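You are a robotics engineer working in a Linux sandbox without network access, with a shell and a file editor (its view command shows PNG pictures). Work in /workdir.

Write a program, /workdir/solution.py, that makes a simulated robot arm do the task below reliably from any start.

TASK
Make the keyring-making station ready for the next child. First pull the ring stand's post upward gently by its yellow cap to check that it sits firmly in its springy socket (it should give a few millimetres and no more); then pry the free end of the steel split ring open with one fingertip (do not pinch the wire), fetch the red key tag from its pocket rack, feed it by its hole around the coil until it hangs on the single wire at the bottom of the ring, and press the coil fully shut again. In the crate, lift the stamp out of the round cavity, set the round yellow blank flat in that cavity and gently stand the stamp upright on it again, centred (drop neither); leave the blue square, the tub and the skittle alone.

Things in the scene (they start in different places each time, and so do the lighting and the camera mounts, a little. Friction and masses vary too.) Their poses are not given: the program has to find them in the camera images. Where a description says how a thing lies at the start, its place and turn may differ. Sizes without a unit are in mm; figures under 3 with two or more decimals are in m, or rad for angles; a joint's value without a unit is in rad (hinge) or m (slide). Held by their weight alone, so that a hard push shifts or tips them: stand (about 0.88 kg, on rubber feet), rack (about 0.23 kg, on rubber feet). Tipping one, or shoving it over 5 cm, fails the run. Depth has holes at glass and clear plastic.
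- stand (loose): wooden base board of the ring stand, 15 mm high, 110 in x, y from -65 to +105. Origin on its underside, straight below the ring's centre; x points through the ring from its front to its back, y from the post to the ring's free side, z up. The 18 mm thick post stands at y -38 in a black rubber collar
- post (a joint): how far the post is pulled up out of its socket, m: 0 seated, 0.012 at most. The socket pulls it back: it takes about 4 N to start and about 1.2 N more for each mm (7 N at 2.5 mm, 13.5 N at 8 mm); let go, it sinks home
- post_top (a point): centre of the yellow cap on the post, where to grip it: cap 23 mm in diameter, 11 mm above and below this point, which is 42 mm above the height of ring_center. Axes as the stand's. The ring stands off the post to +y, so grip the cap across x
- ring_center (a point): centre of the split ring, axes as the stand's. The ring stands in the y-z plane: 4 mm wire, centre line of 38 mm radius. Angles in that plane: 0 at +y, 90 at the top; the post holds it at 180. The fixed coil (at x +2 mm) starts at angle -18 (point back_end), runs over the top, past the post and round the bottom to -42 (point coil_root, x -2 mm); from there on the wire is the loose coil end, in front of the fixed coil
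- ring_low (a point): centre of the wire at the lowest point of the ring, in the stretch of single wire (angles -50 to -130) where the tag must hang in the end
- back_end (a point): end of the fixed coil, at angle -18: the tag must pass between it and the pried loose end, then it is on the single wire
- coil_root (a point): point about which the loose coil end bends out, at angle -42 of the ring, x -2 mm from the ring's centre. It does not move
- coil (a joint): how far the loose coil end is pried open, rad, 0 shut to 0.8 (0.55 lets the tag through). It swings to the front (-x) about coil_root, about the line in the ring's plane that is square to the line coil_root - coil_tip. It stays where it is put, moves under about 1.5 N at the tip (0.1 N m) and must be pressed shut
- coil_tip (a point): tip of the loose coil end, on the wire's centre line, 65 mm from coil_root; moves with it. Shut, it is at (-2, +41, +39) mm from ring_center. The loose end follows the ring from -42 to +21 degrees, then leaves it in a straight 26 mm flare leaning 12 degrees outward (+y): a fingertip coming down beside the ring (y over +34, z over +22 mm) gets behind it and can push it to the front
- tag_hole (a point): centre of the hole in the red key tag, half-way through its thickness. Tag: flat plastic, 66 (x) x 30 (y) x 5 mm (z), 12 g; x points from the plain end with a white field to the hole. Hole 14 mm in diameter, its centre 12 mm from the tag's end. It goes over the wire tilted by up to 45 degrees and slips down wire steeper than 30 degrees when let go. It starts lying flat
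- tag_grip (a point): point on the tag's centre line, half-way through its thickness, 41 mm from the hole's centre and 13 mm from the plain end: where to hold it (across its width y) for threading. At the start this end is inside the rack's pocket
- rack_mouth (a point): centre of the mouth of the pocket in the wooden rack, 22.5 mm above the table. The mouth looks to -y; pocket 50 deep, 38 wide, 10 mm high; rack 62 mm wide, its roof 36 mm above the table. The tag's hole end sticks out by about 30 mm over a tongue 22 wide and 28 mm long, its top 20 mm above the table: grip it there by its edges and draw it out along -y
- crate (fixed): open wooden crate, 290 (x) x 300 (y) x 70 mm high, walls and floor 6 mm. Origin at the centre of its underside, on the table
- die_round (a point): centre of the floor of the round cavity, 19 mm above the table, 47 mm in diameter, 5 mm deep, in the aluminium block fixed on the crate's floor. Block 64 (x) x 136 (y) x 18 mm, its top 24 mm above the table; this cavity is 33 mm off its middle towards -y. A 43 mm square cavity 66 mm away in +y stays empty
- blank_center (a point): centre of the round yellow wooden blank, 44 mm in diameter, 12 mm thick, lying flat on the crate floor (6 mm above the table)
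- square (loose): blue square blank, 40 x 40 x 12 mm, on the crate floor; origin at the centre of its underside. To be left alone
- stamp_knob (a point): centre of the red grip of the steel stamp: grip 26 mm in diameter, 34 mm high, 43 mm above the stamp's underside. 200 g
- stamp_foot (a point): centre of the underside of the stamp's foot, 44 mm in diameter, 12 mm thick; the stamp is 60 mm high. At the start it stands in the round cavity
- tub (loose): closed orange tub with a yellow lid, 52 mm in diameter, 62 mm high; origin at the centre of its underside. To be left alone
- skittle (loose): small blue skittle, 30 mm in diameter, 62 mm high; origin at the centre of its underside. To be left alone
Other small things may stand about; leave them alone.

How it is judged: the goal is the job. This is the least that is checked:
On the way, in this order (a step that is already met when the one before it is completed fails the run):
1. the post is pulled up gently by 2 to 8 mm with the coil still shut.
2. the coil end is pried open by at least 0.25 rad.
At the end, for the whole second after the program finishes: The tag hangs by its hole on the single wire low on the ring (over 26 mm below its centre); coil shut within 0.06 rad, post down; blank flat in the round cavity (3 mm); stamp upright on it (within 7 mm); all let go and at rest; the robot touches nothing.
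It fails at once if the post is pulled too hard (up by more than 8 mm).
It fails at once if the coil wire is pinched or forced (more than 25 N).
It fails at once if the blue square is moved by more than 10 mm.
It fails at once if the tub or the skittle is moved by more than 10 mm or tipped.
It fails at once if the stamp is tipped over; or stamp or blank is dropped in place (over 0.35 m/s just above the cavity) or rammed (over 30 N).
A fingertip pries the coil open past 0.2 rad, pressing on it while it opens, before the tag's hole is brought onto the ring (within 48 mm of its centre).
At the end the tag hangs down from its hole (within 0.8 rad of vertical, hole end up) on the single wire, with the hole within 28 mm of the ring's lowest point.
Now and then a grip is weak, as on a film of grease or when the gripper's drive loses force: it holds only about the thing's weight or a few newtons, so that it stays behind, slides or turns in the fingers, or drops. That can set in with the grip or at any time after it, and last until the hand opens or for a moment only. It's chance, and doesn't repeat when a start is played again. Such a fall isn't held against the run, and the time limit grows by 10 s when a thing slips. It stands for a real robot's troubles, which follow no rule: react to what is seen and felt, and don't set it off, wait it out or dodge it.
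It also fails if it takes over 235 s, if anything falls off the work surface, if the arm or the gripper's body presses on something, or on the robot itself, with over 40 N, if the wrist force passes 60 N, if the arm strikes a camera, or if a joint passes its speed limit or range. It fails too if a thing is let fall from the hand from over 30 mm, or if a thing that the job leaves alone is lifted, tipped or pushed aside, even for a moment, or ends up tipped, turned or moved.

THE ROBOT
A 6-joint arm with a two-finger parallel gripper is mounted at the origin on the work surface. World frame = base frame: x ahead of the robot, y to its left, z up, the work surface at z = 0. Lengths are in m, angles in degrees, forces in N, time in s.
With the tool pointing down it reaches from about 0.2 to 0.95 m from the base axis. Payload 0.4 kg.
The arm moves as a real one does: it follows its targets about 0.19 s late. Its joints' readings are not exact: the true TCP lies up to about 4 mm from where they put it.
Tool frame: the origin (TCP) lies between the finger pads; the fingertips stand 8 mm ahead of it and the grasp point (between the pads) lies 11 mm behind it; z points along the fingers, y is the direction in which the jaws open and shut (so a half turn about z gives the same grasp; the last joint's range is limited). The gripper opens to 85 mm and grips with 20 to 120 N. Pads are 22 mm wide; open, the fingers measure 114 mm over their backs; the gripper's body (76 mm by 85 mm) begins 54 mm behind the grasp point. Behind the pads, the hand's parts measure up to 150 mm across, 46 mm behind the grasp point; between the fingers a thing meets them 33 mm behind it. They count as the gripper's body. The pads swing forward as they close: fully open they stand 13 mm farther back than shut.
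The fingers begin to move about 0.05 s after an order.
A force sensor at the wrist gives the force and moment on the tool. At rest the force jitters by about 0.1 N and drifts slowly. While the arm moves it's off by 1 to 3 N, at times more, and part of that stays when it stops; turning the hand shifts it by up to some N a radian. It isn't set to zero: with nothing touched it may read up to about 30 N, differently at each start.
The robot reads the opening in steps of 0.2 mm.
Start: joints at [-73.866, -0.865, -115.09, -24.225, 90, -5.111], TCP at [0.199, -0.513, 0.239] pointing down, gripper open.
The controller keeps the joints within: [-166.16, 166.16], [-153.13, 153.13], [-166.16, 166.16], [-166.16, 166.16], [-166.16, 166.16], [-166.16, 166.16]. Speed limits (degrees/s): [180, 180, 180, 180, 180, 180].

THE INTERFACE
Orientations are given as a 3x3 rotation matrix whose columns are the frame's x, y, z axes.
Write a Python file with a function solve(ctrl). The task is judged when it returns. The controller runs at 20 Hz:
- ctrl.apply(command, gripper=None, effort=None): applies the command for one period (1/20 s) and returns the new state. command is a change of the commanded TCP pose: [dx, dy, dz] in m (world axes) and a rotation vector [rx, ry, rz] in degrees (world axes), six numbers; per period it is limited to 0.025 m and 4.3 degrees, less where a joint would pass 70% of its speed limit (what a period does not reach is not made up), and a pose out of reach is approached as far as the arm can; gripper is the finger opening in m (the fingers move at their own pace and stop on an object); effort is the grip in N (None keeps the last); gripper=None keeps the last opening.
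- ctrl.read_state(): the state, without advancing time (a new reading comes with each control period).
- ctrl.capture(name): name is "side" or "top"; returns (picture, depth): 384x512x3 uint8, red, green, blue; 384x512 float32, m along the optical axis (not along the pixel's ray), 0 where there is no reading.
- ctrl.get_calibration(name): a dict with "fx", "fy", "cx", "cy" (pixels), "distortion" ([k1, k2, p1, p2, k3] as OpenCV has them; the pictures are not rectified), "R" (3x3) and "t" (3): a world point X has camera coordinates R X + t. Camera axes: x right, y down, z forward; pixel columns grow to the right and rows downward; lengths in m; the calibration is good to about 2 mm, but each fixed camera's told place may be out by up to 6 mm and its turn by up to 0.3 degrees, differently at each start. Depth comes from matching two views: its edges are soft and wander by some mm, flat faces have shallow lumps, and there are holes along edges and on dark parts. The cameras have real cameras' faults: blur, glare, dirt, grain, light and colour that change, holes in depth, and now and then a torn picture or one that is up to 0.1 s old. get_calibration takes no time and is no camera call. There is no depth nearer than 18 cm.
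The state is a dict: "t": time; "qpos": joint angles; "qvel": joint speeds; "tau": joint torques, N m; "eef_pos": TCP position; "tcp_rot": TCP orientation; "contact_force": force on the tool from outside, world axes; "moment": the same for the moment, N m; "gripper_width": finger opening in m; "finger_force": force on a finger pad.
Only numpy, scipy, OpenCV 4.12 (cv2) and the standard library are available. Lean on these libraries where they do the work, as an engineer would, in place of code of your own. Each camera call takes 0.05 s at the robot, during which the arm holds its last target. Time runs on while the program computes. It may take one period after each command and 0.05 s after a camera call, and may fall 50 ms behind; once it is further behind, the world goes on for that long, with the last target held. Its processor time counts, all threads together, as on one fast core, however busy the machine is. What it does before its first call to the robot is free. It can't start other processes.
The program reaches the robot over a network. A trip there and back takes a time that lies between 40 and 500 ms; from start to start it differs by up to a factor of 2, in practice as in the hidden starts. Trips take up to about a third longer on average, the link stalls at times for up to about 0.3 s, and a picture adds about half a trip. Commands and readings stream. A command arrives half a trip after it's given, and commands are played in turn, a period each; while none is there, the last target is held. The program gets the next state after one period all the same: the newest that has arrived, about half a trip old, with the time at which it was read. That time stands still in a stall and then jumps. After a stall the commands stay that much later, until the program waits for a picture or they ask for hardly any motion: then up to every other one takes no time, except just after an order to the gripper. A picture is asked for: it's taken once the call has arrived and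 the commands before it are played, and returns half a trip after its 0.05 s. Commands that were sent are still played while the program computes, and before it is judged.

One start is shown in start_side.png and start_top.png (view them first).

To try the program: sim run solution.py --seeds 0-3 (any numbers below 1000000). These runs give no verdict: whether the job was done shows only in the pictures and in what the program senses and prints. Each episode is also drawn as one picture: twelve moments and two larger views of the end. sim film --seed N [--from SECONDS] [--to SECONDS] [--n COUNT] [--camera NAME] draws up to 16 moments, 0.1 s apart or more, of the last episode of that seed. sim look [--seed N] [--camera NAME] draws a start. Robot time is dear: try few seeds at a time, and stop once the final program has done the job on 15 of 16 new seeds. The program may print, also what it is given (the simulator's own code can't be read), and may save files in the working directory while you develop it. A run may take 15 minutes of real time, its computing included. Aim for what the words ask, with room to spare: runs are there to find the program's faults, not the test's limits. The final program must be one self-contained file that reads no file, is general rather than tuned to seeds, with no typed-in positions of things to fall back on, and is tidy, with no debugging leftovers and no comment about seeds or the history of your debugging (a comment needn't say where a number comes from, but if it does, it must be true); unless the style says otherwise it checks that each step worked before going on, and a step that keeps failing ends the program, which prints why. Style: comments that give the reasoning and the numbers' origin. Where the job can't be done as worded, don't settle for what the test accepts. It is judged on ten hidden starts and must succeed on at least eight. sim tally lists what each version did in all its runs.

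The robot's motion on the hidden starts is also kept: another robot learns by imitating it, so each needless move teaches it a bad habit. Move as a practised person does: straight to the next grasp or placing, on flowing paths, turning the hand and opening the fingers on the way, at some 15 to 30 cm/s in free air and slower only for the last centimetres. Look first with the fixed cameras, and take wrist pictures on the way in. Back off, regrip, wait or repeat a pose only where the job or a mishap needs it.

View /workdir/start_side.png

View /workdir/start_top.png

```bash
cd /workdir; ls -la; sim --help; sim run --help; sim look --help; sim film --help; nproc; python3 -V; python3 -c "import matplotlib; print(matplotlib.__version__)"
```

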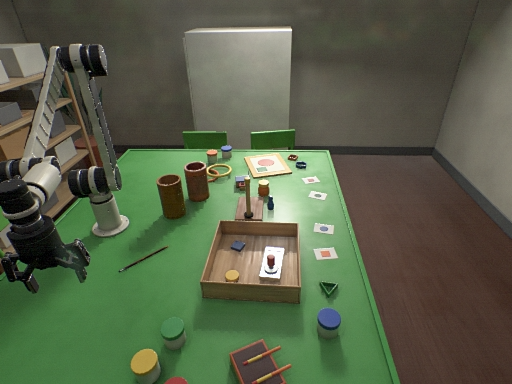

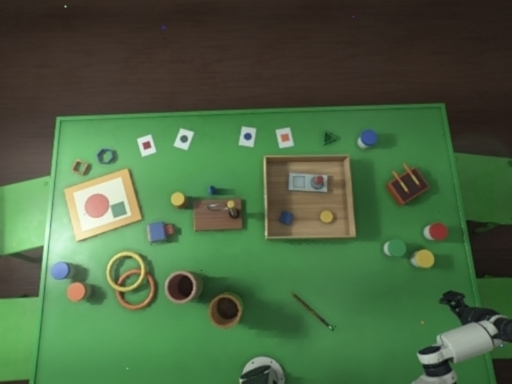

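```text
total 496
drwxr-xr-x  3 agent agent   4096 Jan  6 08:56 .
drwxr-xr-x 23 root  root    4096 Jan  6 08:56 ..
drwxr-xr-x  2 agent agent   4096 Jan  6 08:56 pics
-rw-r--r--  1 agent agent 276031 Jan  1  1970 start_side.png
-rw-r--r--  1 agent agent 213047 Jan  1  1970 start_top.png
usage: sim [-h] {run,look,film,tally} ...

positional arguments:
  {run,look,film,tally}

options:
  -h, --help            show this help message and exit
usage: sim run [-h] [--seeds SEEDS] [--film] program

positional arguments:
  program

options:
  -h, --help     show this help message and exit
  --seeds SEEDS
  --film
usage: sim look [-h] [--seed SEED] [--camera CAMERA]

options:
  -h, --help       show this help message and exit
  --seed SEED
  --camera CAMERA
usage: sim film [-h] [--seed SEED] [--from START] [--to STOP] [--n N]
                [--camera CAMERA]

options:
  -h, --help       show this help message and exit
  --seed SEED
  --from START
  --to STOP
  --n N
  --camera CAMERA
4
Python 3.13.15
Traceback (most recent call last):
  File "<string>", line 1, in <module>
    import matplotlib; print(matplotlib.__version__)
    ^^^^^^^^^^^^^^^^^
ModuleNotFoundError: No module named 'matplotlib'
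```

```bash
cd /workdir; ls pics; mkdir -p data dev; sim look --seed 1; sim look --seed 2 --camera top;  sim look --seed 2 --camera wrist; ls pics; sim tally; python3 -c "import cv2,scipy,numpy; print(cv2.__version__,scipy.__version__,numpy.__version__)"
```

```text
picture: /workdir/pics/look_1.png
picture: /workdir/pics/look_2.png
look_1.png
look_2.png
no runs yet
4.12.0 1.16.1 2.3.5
refused: cameras: side, top
```

View /workdir/pics/look_1.png

View /workdir/pics/look_2.png

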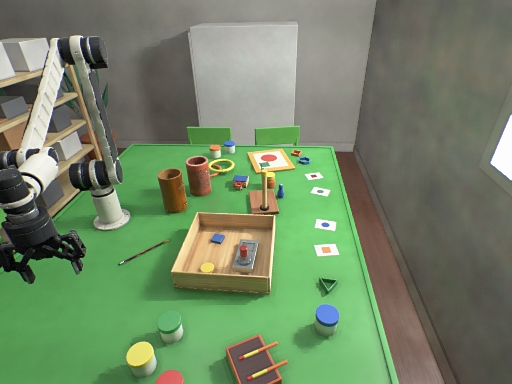

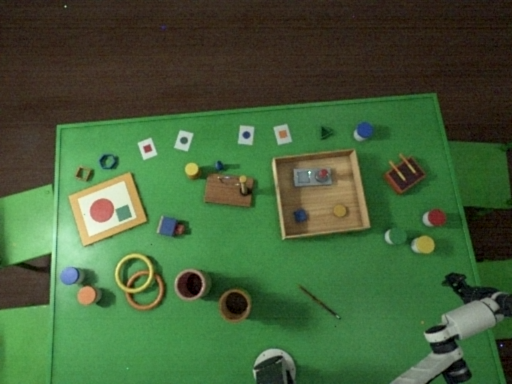

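```bash
cd /workdir; cat > dev/grab.py <<'E'
import numpy as np, pickle, os, time
def solve(ctrl):
    out={'cal':{n:ctrl.get_calibration(n) for n in('top','side')},'top':[],'side':[],'t':[]}
    out['s0']=ctrl.read_state()
    for i in range(5):
        for n in('top','side'):
            out[n].append(ctrl.capture(n)); out['t'].append(ctrl.read_state()['t'])
    print(out['s0'],out['t'],out['cal'])
    k=len([f for f in os.listdir('/workdir/data') if f.startswith('g')])
    pickle.dump(out,open('/workdir/data/g_%d.pkl'%int(abs(out['cal']['top']['t'][0])*1e6),'wb'))
E
time sim run dev/grab.py --seeds 0-1; ls data pics
```

```text
seed 0: ran (3.15 s)
  peaks (forces smoothed over 0.04 s; joint_speed as a share of its limit): {'wrist_N': 0.01, 'joint_speed': 0.0}
  printed:
    {'t': 0.0, 'qpos': array([ -73.86448071,   -0.8629936 , -115.28829795,  -24.0018145 ,
             89.97667986,   -5.11491109]), 'qvel': array([ 0.07208315, -0.08507079, -0.20059162, -0.06538369, -0.15984256,
           -0.013906  ]), 'tau': array([ 3.80462536e-03, -1.68308969e+01,  1.36162051e+01, -2.82158224e+00,
           -7.02951397e-04,  1.90294917e-03]), 'eef_pos': array([ 0.19863276, -0.51060291,  0.23673274]), 'tcp_rot': array([[ 3.62437397e-01, -9.32004911e-01, -2.44507658e-03],
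           [-9.31978756e-01, -3.62445556e-01,  6.98694909e-03],
           [-7.39807801e-03, -2.53572208e-04, -9.99972602e-01]]), 'contact_force': array([  9.60150502,  18.62730573, -31.21178547]), 'moment': array([ 0.60754365, -0.0291205 ,  0.17090585]), 'finger_force': 0.0, 'gripper_width': 0.085383} [0.1417, 0.325, 0.5167, 0.7, 0.8833, 1.0667, 1.25, 1.4333, 1.6167, 1.8083] {'top': {'fx': 350.6773333333333, 'fy': 350.6773333333333, 'cx': 255.5, 'cy': 191.5, 'distortion': array([-0.05,  0.06,  0.  ,  0.  ,  0.  ]), 'R': array([[-0.02387282, -0.99971228, -0.00233204],
           [-0.97319519,  0.0237732 , -0.22874869],
           [ 0.22873832, -0.00319135, -0.97348272]]), 't': array([0.02052111, 0.59972773, 1.12944505])}, 'side': {'fx': 314.25600000000003, 'fy': 313.77600000000007, 'cx': 257.38800000000003, 'cy': 194.5, 'distortion': array([-0.05363,  0.0599 ,  0.00045,  0.00134, -0.0205 ]), 'R': array([[ 0.9945586 ,  0.10383919,  0.00840335],
           [ 0.0617255 , -0.52237246, -0.85048044],
           [-0.08392352,  0.84637133, -0.52593955]]), 't': array([-0.58757853,  0.07446118,  1.24593844])}}
seed 1: ran (3.2 s)
  peaks (forces smoothed over 0.04 s; joint_speed as a share of its limit): {'wrist_N': 0.01, 'joint_speed': 0.0}
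  printed:
    {'t': 0.0, 'qpos': array([ -73.86255948,   -0.86123289, -115.29097728,  -24.00372687,
             89.97722258,   -5.10982933]), 'qvel': array([-0.04478333, -0.00268808, -0.17566601, -0.00208157,  0.16536036,
            0.13355266]), 'tau': array([ 4.83342920e-03, -1.68371181e+01,  1.36185531e+01, -2.82087769e+00,
            4.53960398e-03,  4.42323720e-03]), 'eef_pos': array([ 0.19864891, -0.51058589,  0.23669565]), 'tcp_rot': array([[ 3.62385896e-01, -9.32024929e-01, -2.44847318e-03],
           [-9.31998440e-01, -3.62394069e-01,  7.03187657e-03],
           [-7.44119642e-03, -2.66279703e-04, -9.99972278e-01]]), 'contact_force': array([  2.8217687 , -17.63445556,  -8.04504886]), 'moment': array([0.0559471 , 0.00419223, 0.03001523]), 'finger_force': 0.0, 'gripper_width': 0.085383} [0.1417, 0.3417, 0.525, 0.7083, 0.9083, 1.0917, 1.2917, 1.475, 1.6667, 1.8583] {'top': {'fx': 350.6773333333333, 'fy': 350.6773333333333, 'cx': 255.5, 'cy': 191.5, 'distortion': array([-0.05,  0.06,  0.  ,  0.  ,  0.  ]), 'R': array([[-3.82291451e-02, -9.99218600e-01, -1.00360365e-02],
           [-9.70953744e-01,  3.95179275e-02, -2.35981270e-01],
           [ 2.36193477e-01,  7.23164978e-04, -9.71705778e-01]]), 't': array([0.04482762, 0.59534123, 1.1493707 ])}, 'side': {'fx': 314.25600000000003, 'fy': 313.77600000000007, 'cx': 257.38800000000003, 'cy': 194.5, 'distortion': array([-0.05363,  0.0599 ,  0.00045,  0.00134, -0.0205 ]), 'R': array([[ 0.99609499,  0.08502141, -0.02379332],
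           [ 0.02575133, -0.53756444, -0.84282937],
           [-0.08444898,  0.8389254 , -0.53765466]]), 't': array([-0.58374129,  0.09890765,  1.24336116])}}
2 run
data:
g_20521.pkl
g_44827.pkl

pics:
look_1.png
look_2.png

real	0m9.439s
user	0m0.034s
sys	0m0.000s
```

```bash
cd /workdir; mv data/g_20521.pkl data/s0.pkl; mv data/g_44827.pkl data/s1.pkl
cat > dev/grab.py <<'E'
import numpy as np, pickle, os, time
def solve(ctrl):
    out={'cal':{n:ctrl.get_calibration(n) for n in('top','side')},'top':[],'side':[],'t':[]}
    out['s0']=ctrl.read_state()
    for i in range(4):
        for n in('top','side'):
            out[n].append(ctrl.capture(n)); out['t'].append(ctrl.read_state()['t'])
    nm='/workdir/data/g_%d.pkl'%int(abs(out['cal']['top']['t'][0])*1e6)
    print(nm,out['t'][-1])
    pickle.dump(out,open(nm,'wb'))
E
sim run dev/grab.py --seeds 2-11 | tee /tmp/o.txt | grep -v peaks; python3 - <<'E'
import re,os
t=open('/tmp/o.txt').read()
for s,f in re.findall(r'seed (\d+):.*?(/workdir/data/g_\d+.pkl)',t,re.S): os.rename(f,'/workdir/data/s%s.pkl'%s)
E
ls data
cat > dev/common.py <<'E'
import numpy as np, cv2, pickle
def load(s): return pickle.load(open('/workdir/data/s%s.pkl'%s,'rb'))
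def proj(c,X):
    K=np.array([[c['fx'],0,c['cx']],[0,c['fy'],c['cy']],[0,0,1]])
    return cv2.projectPoints(np.asarray(X,float).reshape(-1,3),cv2.Rodrigues(c['R'])[0],c['t'],K,np.array(c['distortion']))[0].reshape(-1,2)
def cloud(c,d):
    K=np.array([[c['fx'],0,c['cx']],[0,c['fy'],c['cy']],[0,0,1]])
    u,v=np.meshgrid(np.arange(512.),np.arange(384.))
    n=cv2.undistortPoints(np.stack([u,v],-1).reshape(-1,1,2),K,np.array(c['distortion'])).reshape(384,512,2)
    P=np.dstack([n*d[...,None],d]); return (P-c['t'])@c['R']
def save(n,im): cv2.imwrite('/workdir/pics/'+n+'.png',np.clip(im,0,255).astype(np.uint8)[...,::-1])
E
cd dev; python3 - <<'E'
from common import *
D=load(0)
for n,(x0,x1,y0,y1) in (('top',(130,370,140,260)),('side',(185,315,160,310))):
    im=np.mean([f[0] for f in D[n]],0)
    d=np.array([f[1] for f in D[n]]); d[d==0]=np.nan; d=np.nan_to_num(np.nanmedian(d,0))
    z=cloud(D['cal'][n],d)[...,2]
    zi=cv2.applyColorMap(np.clip((z+.01)/.2*255,0,255).astype(np.uint8),cv2.COLORMAP_TURBO)[...,::-1].copy(); zi[d==0]=0
    a=cv2.resize(im[y0:y1,x0:x1],None,fx=6,fy=6,interpolation=cv2.INTER_CUBIC); b=cv2.resize(zi[y0:y1,x0:x1],None,fx=6,fy=6,interpolation=cv2.INTER_NEAREST)
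    save(n,np.vstack([a,b]) if n=='top' else np.hstack([a,b]))
    c=D['cal'][n];print(-c['R'].T@c['t'])
E
```

View /workdir/pics/top.png

View /workdir/pics/side.png

```text
seed 2: ran (2.61 s)
  printed:
    /workdir/data/g_63977.pkl 1.275
seed 3: ran (2.84 s)
  printed:
    /workdir/data/g_19244.pkl 1.5
seed 4: ran (2.32 s)
  printed:
    /workdir/data/g_22947.pkl 0.9917
seed 5: ran (2.38 s)
  printed:
    /workdir/data/g_67616.pkl 1.05
seed 6: ran (2.33 s)
  printed:
    /workdir/data/g_9989.pkl 1.0
seed 7: ran (2.48 s)
  printed:
    /workdir/data/g_29441.pkl 1.15
seed 8: ran (2.63 s)
  printed:
    /workdir/data/g_53661.pkl 1.2917
seed 9: ran (2.43 s)
  printed:
    /workdir/data/g_40624.pkl 1.1
seed 10: ran (2.7 s)
  printed:
    /workdir/data/g_12066.pkl 1.3583
seed 11: ran (2.64 s)
  printed:
    /workdir/data/g_3577.pkl 1.3083
10 run
s0.pkl
s1.pkl
s10.pkl
s11.pkl
s2.pkl
s3.pkl
s4.pkl
s5.pkl
s6.pkl
s7.pkl
s8.pkl
s9.pkl
[0.32579468 0.00986221 1.23673002]
[ 0.68434867 -0.95461642  0.72355371]
<stdin>:5: RuntimeWarning: All-NaN slice encountered
```

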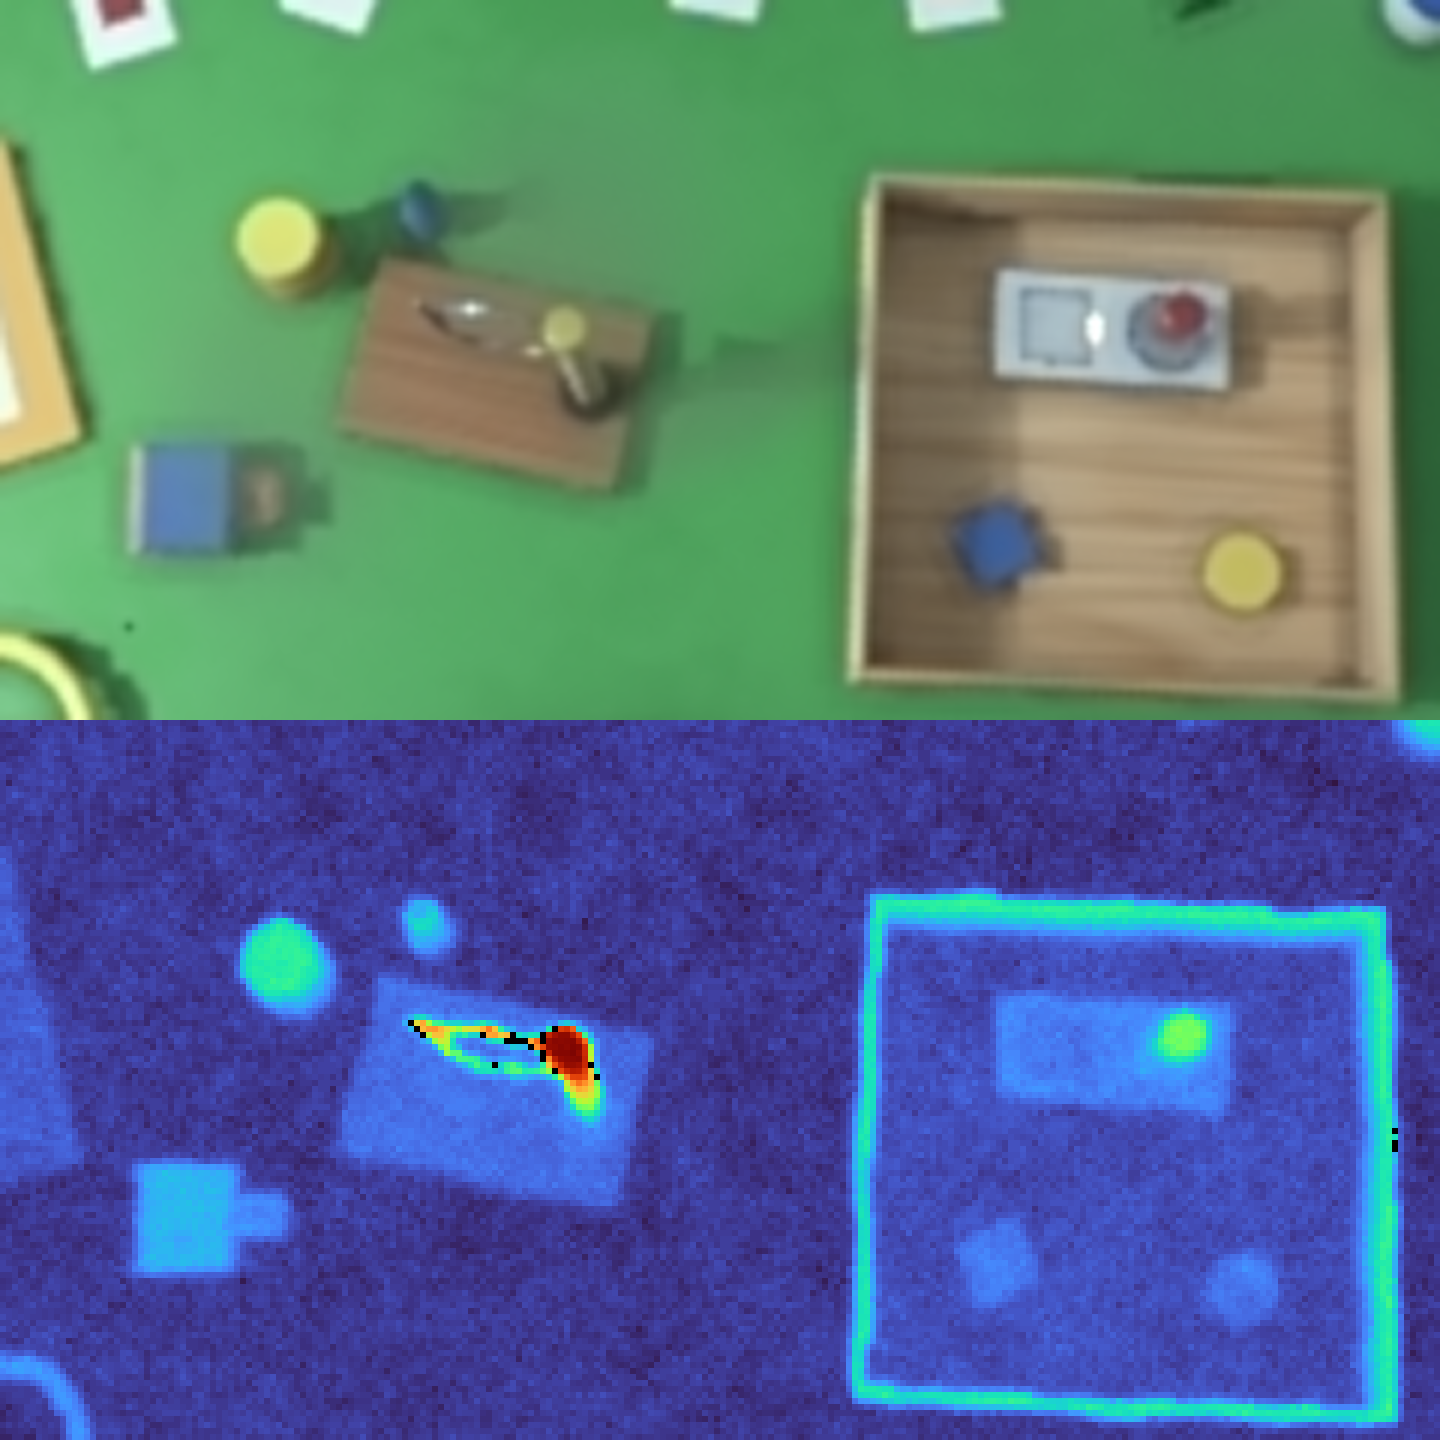

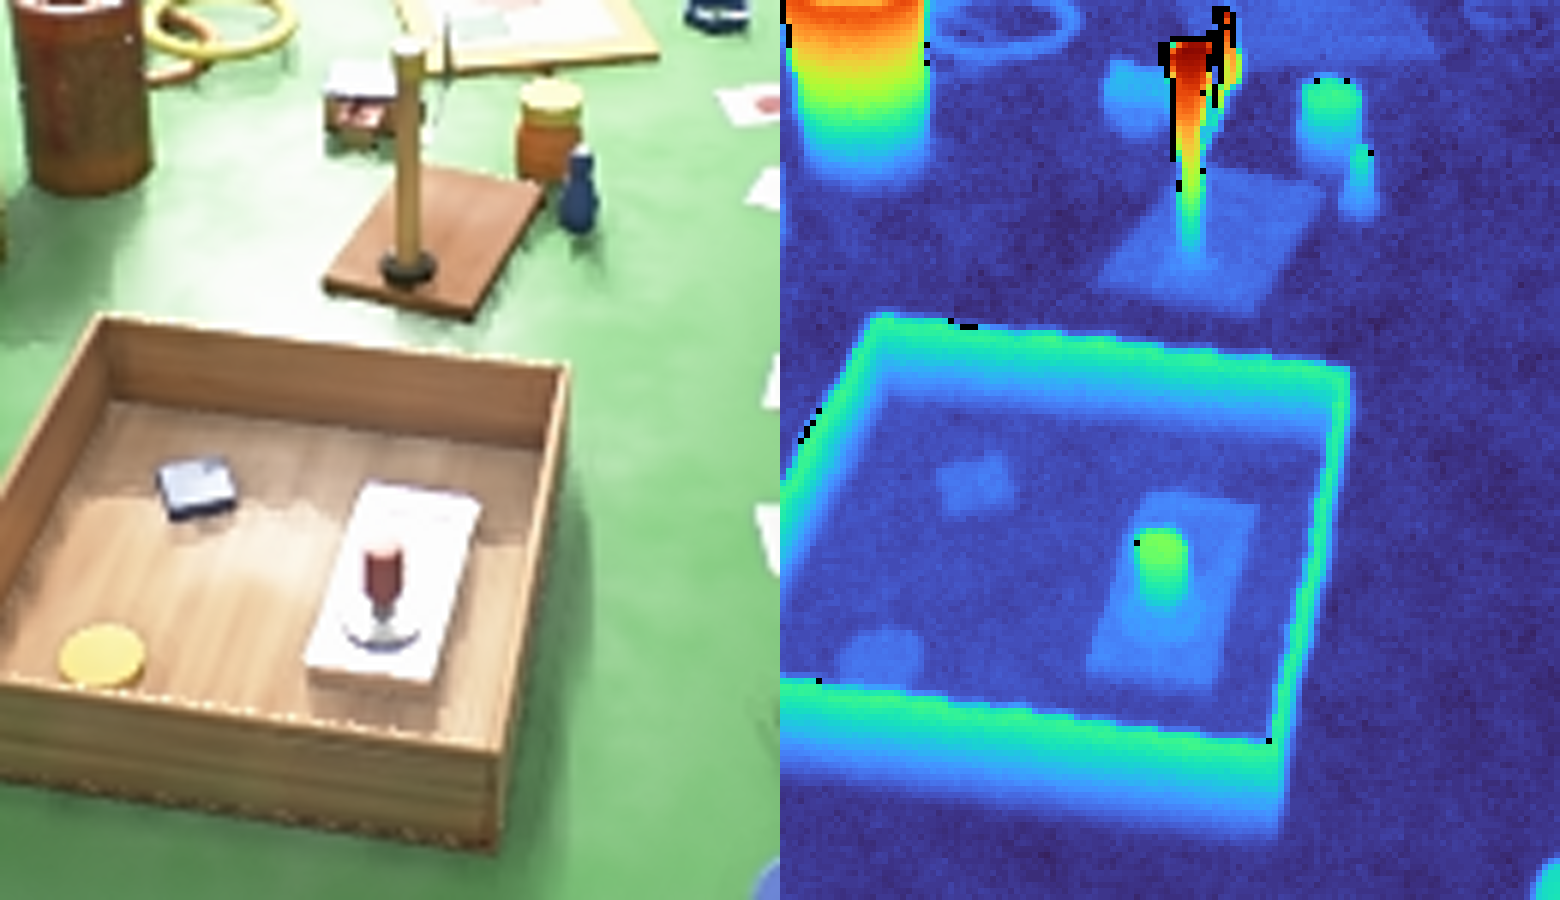

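```bash
cd /workdir/dev; python3 -W ignore - <<'E'
from common import *
T=[];S=[]
for s in range(12):
    D=load(s)
    im=np.mean([f[0] for f in D['top']],0)
    T.append(cv2.resize(im[135:265,130:380],None,fx=2.6,fy=2.6,interpolation=cv2.INTER_CUBIC))
    im=np.mean([f[0] for f in D['side']],0)
    S.append(cv2.resize(im[150:310,170:330],None,fx=3,fy=3,interpolation=cv2.INTER_CUBIC))
save('top',np.vstack([np.hstack(T[i:i+3]) for i in range(0,12,3)]))
save('side',np.vstack([np.hstack(S[i:i+4]) for i in range(0,12,4)]))
E
```

View /workdir/pics/top.png

View /workdir/pics/side.png

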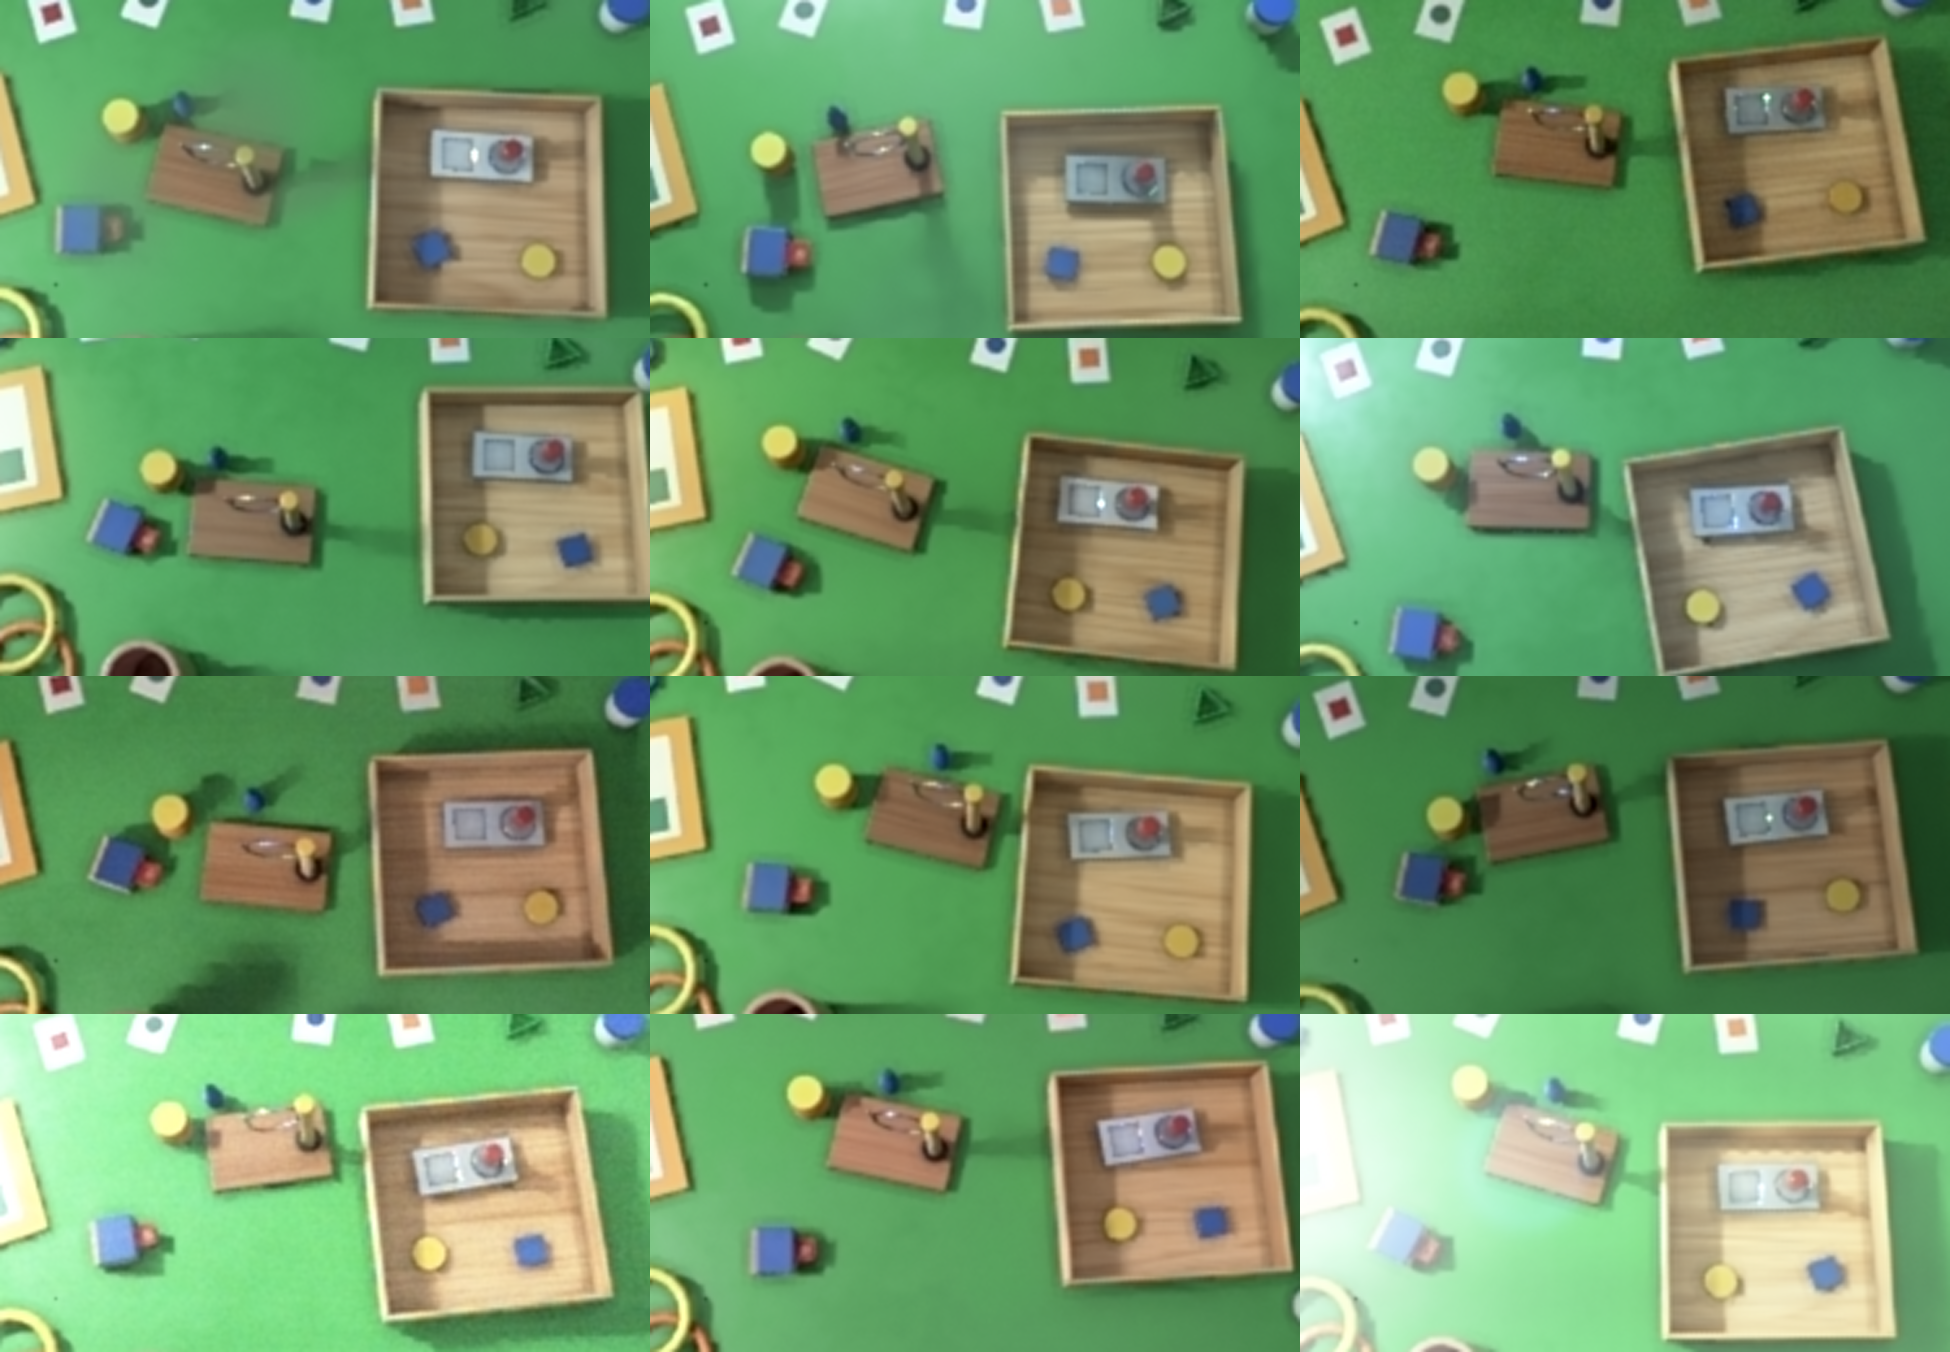

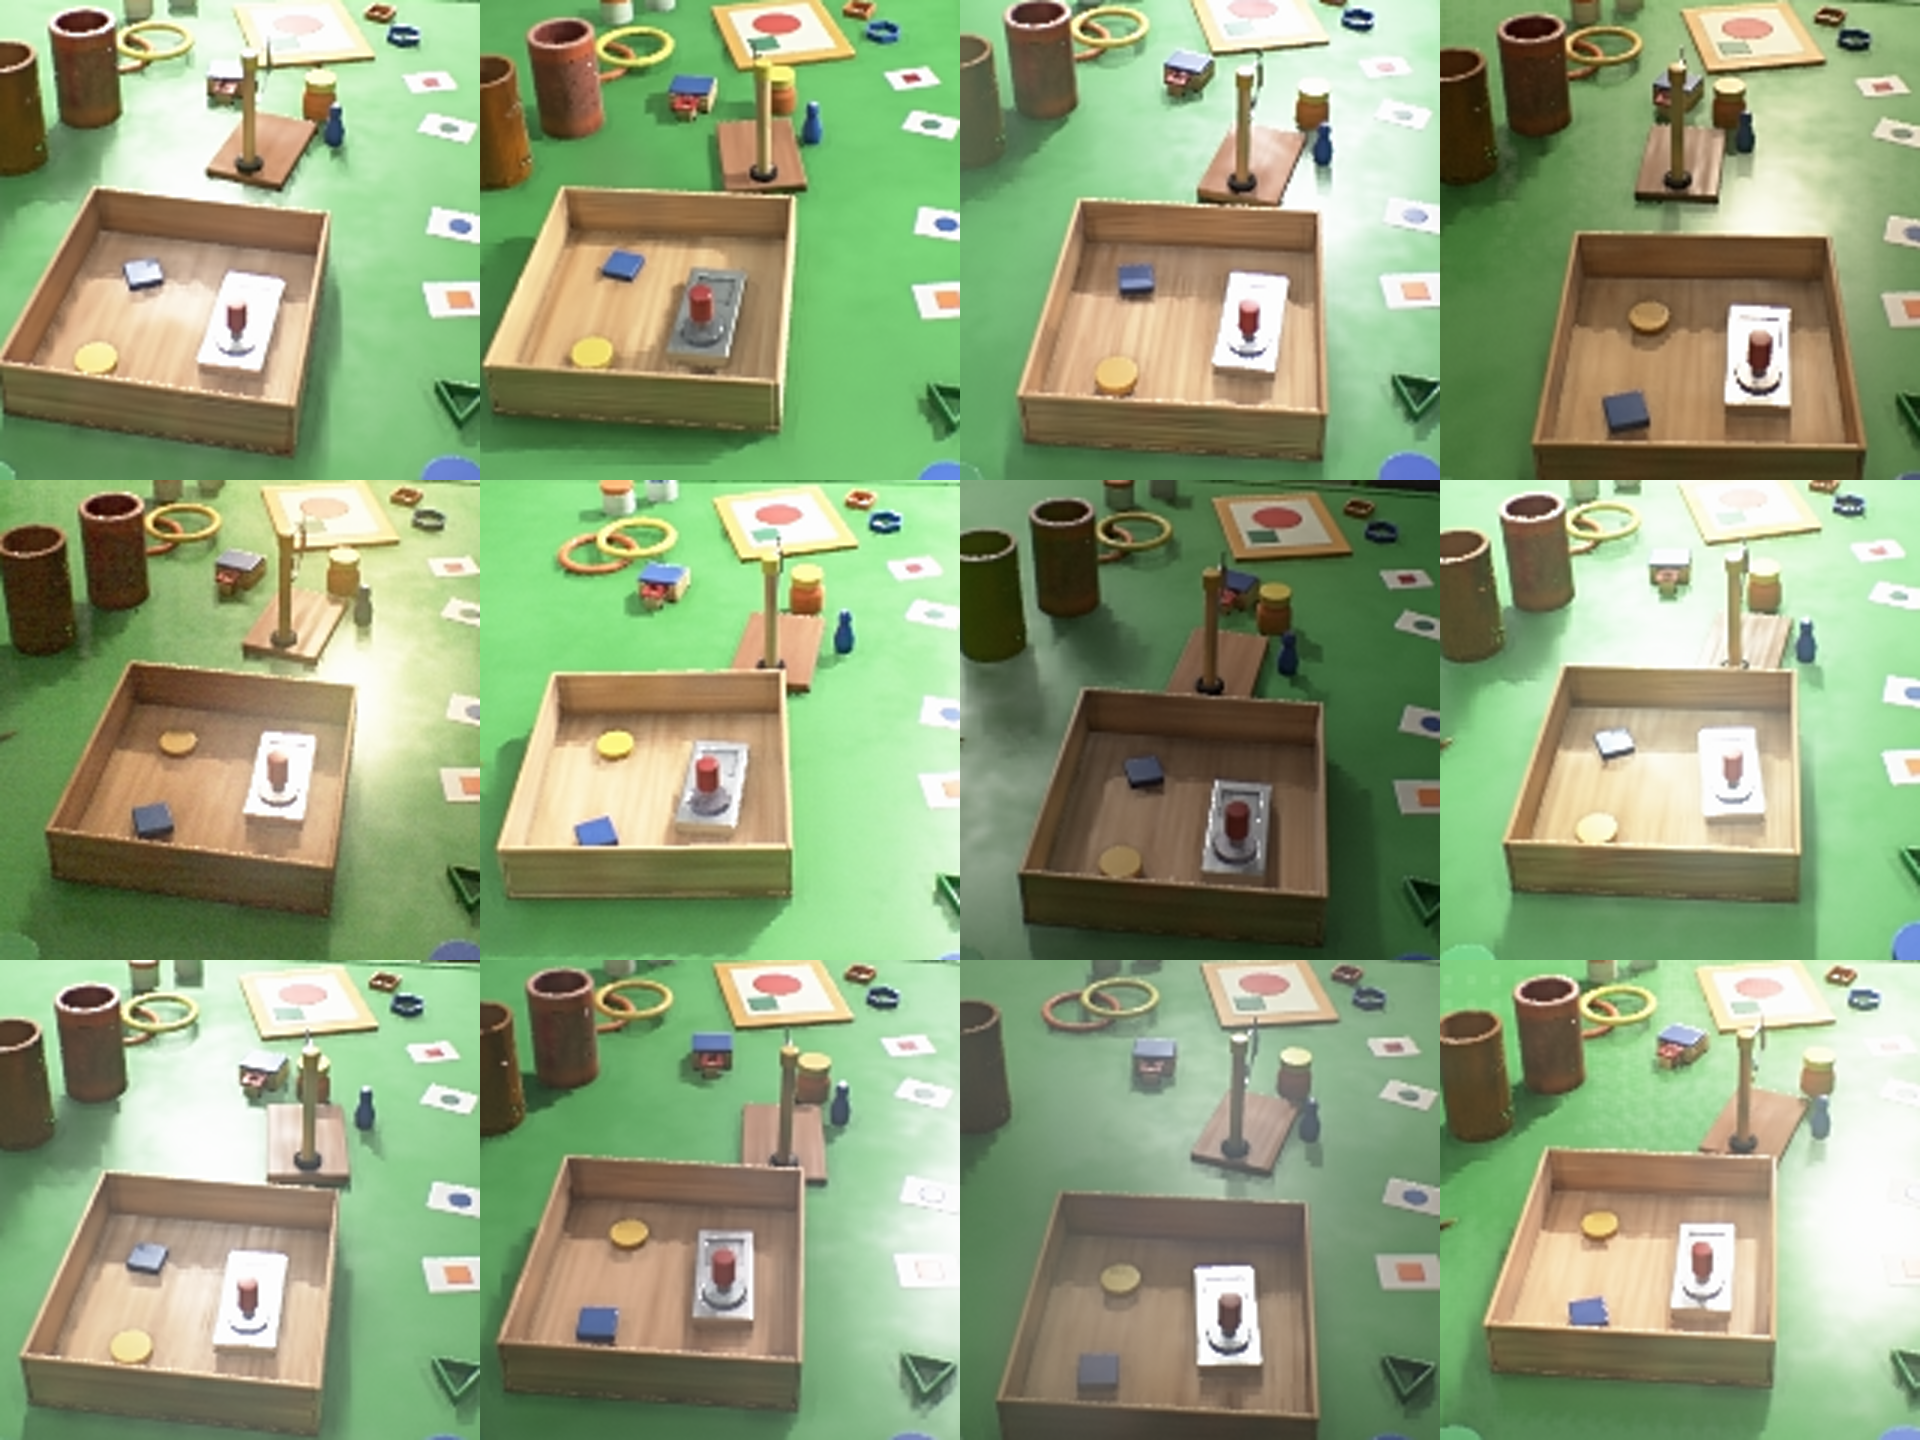

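```bash
cd /workdir/dev; python3 -W ignore - <<'E'
from common import *
rows=[]
for s in range(12):
    D=load(s); r=[]
    for n in('top','side'):
        ds=np.array([f[1] for f in D[n]]); ds[ds==0]=np.nan
        d=np.nanmean(ds,0); P=cloud(D['cal'][n],d)
        m=(abs(P[...,2])<.02)&(P[...,0]>.1)&(P[...,0]<.85)&(abs(P[...,1])<.6)
        for th in(.02,.008,.005,.004):
            A=np.c_[P[m][:,0]-.55,P[m][:,1],np.ones(m.sum())]; c=np.linalg.lstsq(A,P[m][:,2],rcond=None)[0]
            res=P[...,2]-(c[0]*(P[...,0]-.55)+c[1]*P[...,1]+c[2]); m&=abs(res)<th
        print(s,n,'tilt deg',np.degrees(c[:2]).round(2),'z mm %.1f'%(c[2]*1e3),'res %.2f'%(res[m].std()*1e3),'temporal %.2f'%(np.nanmean(np.nanstd(ds,0,ddof=1)[m])*1e3),'capz %.1f'%(1e3*np.nanpercentile(res[(P[...,0]>.5)&(P[...,0]<.75)&(abs(P[...,1]-.1)<.15)&(res>.17)],85)),end=' | ')
        zi=cv2.applyColorMap(np.clip(np.nan_to_num(res+.006)/.012*255,0,255).astype(np.uint8),cv2.COLORMAP_TURBO)[...,::-1].copy(); r.append(zi)
    print()
    if s<4: rows.append(np.vstack(r))
save('res',np.hstack(rows))
E
```

View /workdir/pics/res.png

```text
0 top tilt deg [0.03 0.08] z mm 1.0 res 1.73 temporal 3.38 capz 186.6 | 0 side tilt deg [-0.27  0.21] z mm 1.5 res 1.37 temporal 2.91 capz 182.1 | 
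1 top tilt deg [-0.04  0.29] z mm -5.0 res 1.78 temporal 3.53 capz 187.1 | 1 side tilt deg [-0.14  0.05] z mm -2.5 res 1.39 temporal 2.90 capz 183.7 | 
2 top tilt deg [0.25 0.02] z mm 1.4 res 1.85 temporal 3.42 capz 187.1 | 2 side tilt deg [0.31 0.17] z mm -0.8 res 1.50 temporal 2.93 capz 184.1 | 
3 top tilt deg [ 0.04 -0.22] z mm 3.6 res 1.84 temporal 3.45 capz 185.8 | 3 side tilt deg [ 0.11 -0.25] z mm -6.9 res 1.48 temporal 2.86 capz 184.6 | 
4 top tilt deg [-0.06 -0.  ] z mm -3.9 res 1.87 temporal 3.45 capz 185.9 | 4 side tilt deg [-0.12  0.23] z mm 0.5 res 1.49 temporal 3.02 capz 186.3 | 
5 top tilt deg [0.03 0.02] z mm -1.1 res 1.83 temporal 3.41 capz 188.5 | 5 side tilt deg [0.07 0.18] z mm 4.1 res 1.47 temporal 2.99 capz 184.0 | 
6 top tilt deg [ 0.09 -0.26] z mm 0.7 res 1.83 temporal 3.36 capz 188.2 | 6 side tilt deg [0.25 0.02] z mm 0.1 res 1.51 temporal 2.95 capz 184.1 | 
7 top tilt deg [ 0.24 -0.04] z mm 0.1 res 1.83 temporal 3.35 capz 186.4 | 7 side tilt deg [0.02 0.08] z mm 0.2 res 1.48 temporal 2.93 capz 185.6 | 
8 top tilt deg [ 0.06 -0.01] z mm 3.1 res 1.85 temporal 3.39 capz 186.6 | 8 side tilt deg [-0.1  -0.08] z mm 0.8 res 1.50 temporal 3.02 capz 183.4 | 
9 top tilt deg [ 0.11 -0.03] z mm -2.7 res 1.85 temporal 3.45 capz 187.0 | 9 side tilt deg [-0.13  0.31] z mm 1.3 res 1.49 temporal 2.91 capz 186.1 | 
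10 top tilt deg [0.01 0.2 ] z mm -1.1 res 1.87 temporal 3.50 capz 186.1 | 10 side tilt deg [-0.1   0.26] z mm 4.4 res 1.56 temporal 3.09 capz 186.3 | 
11 top tilt deg [-0.14 -0.04] z mm -0.4 res 1.87 temporal 3.48 capz 189.8 | 11 side tilt deg [-0.03  0.17] z mm 5.0 res 1.53 temporal 2.99 capz 187.2 |
```

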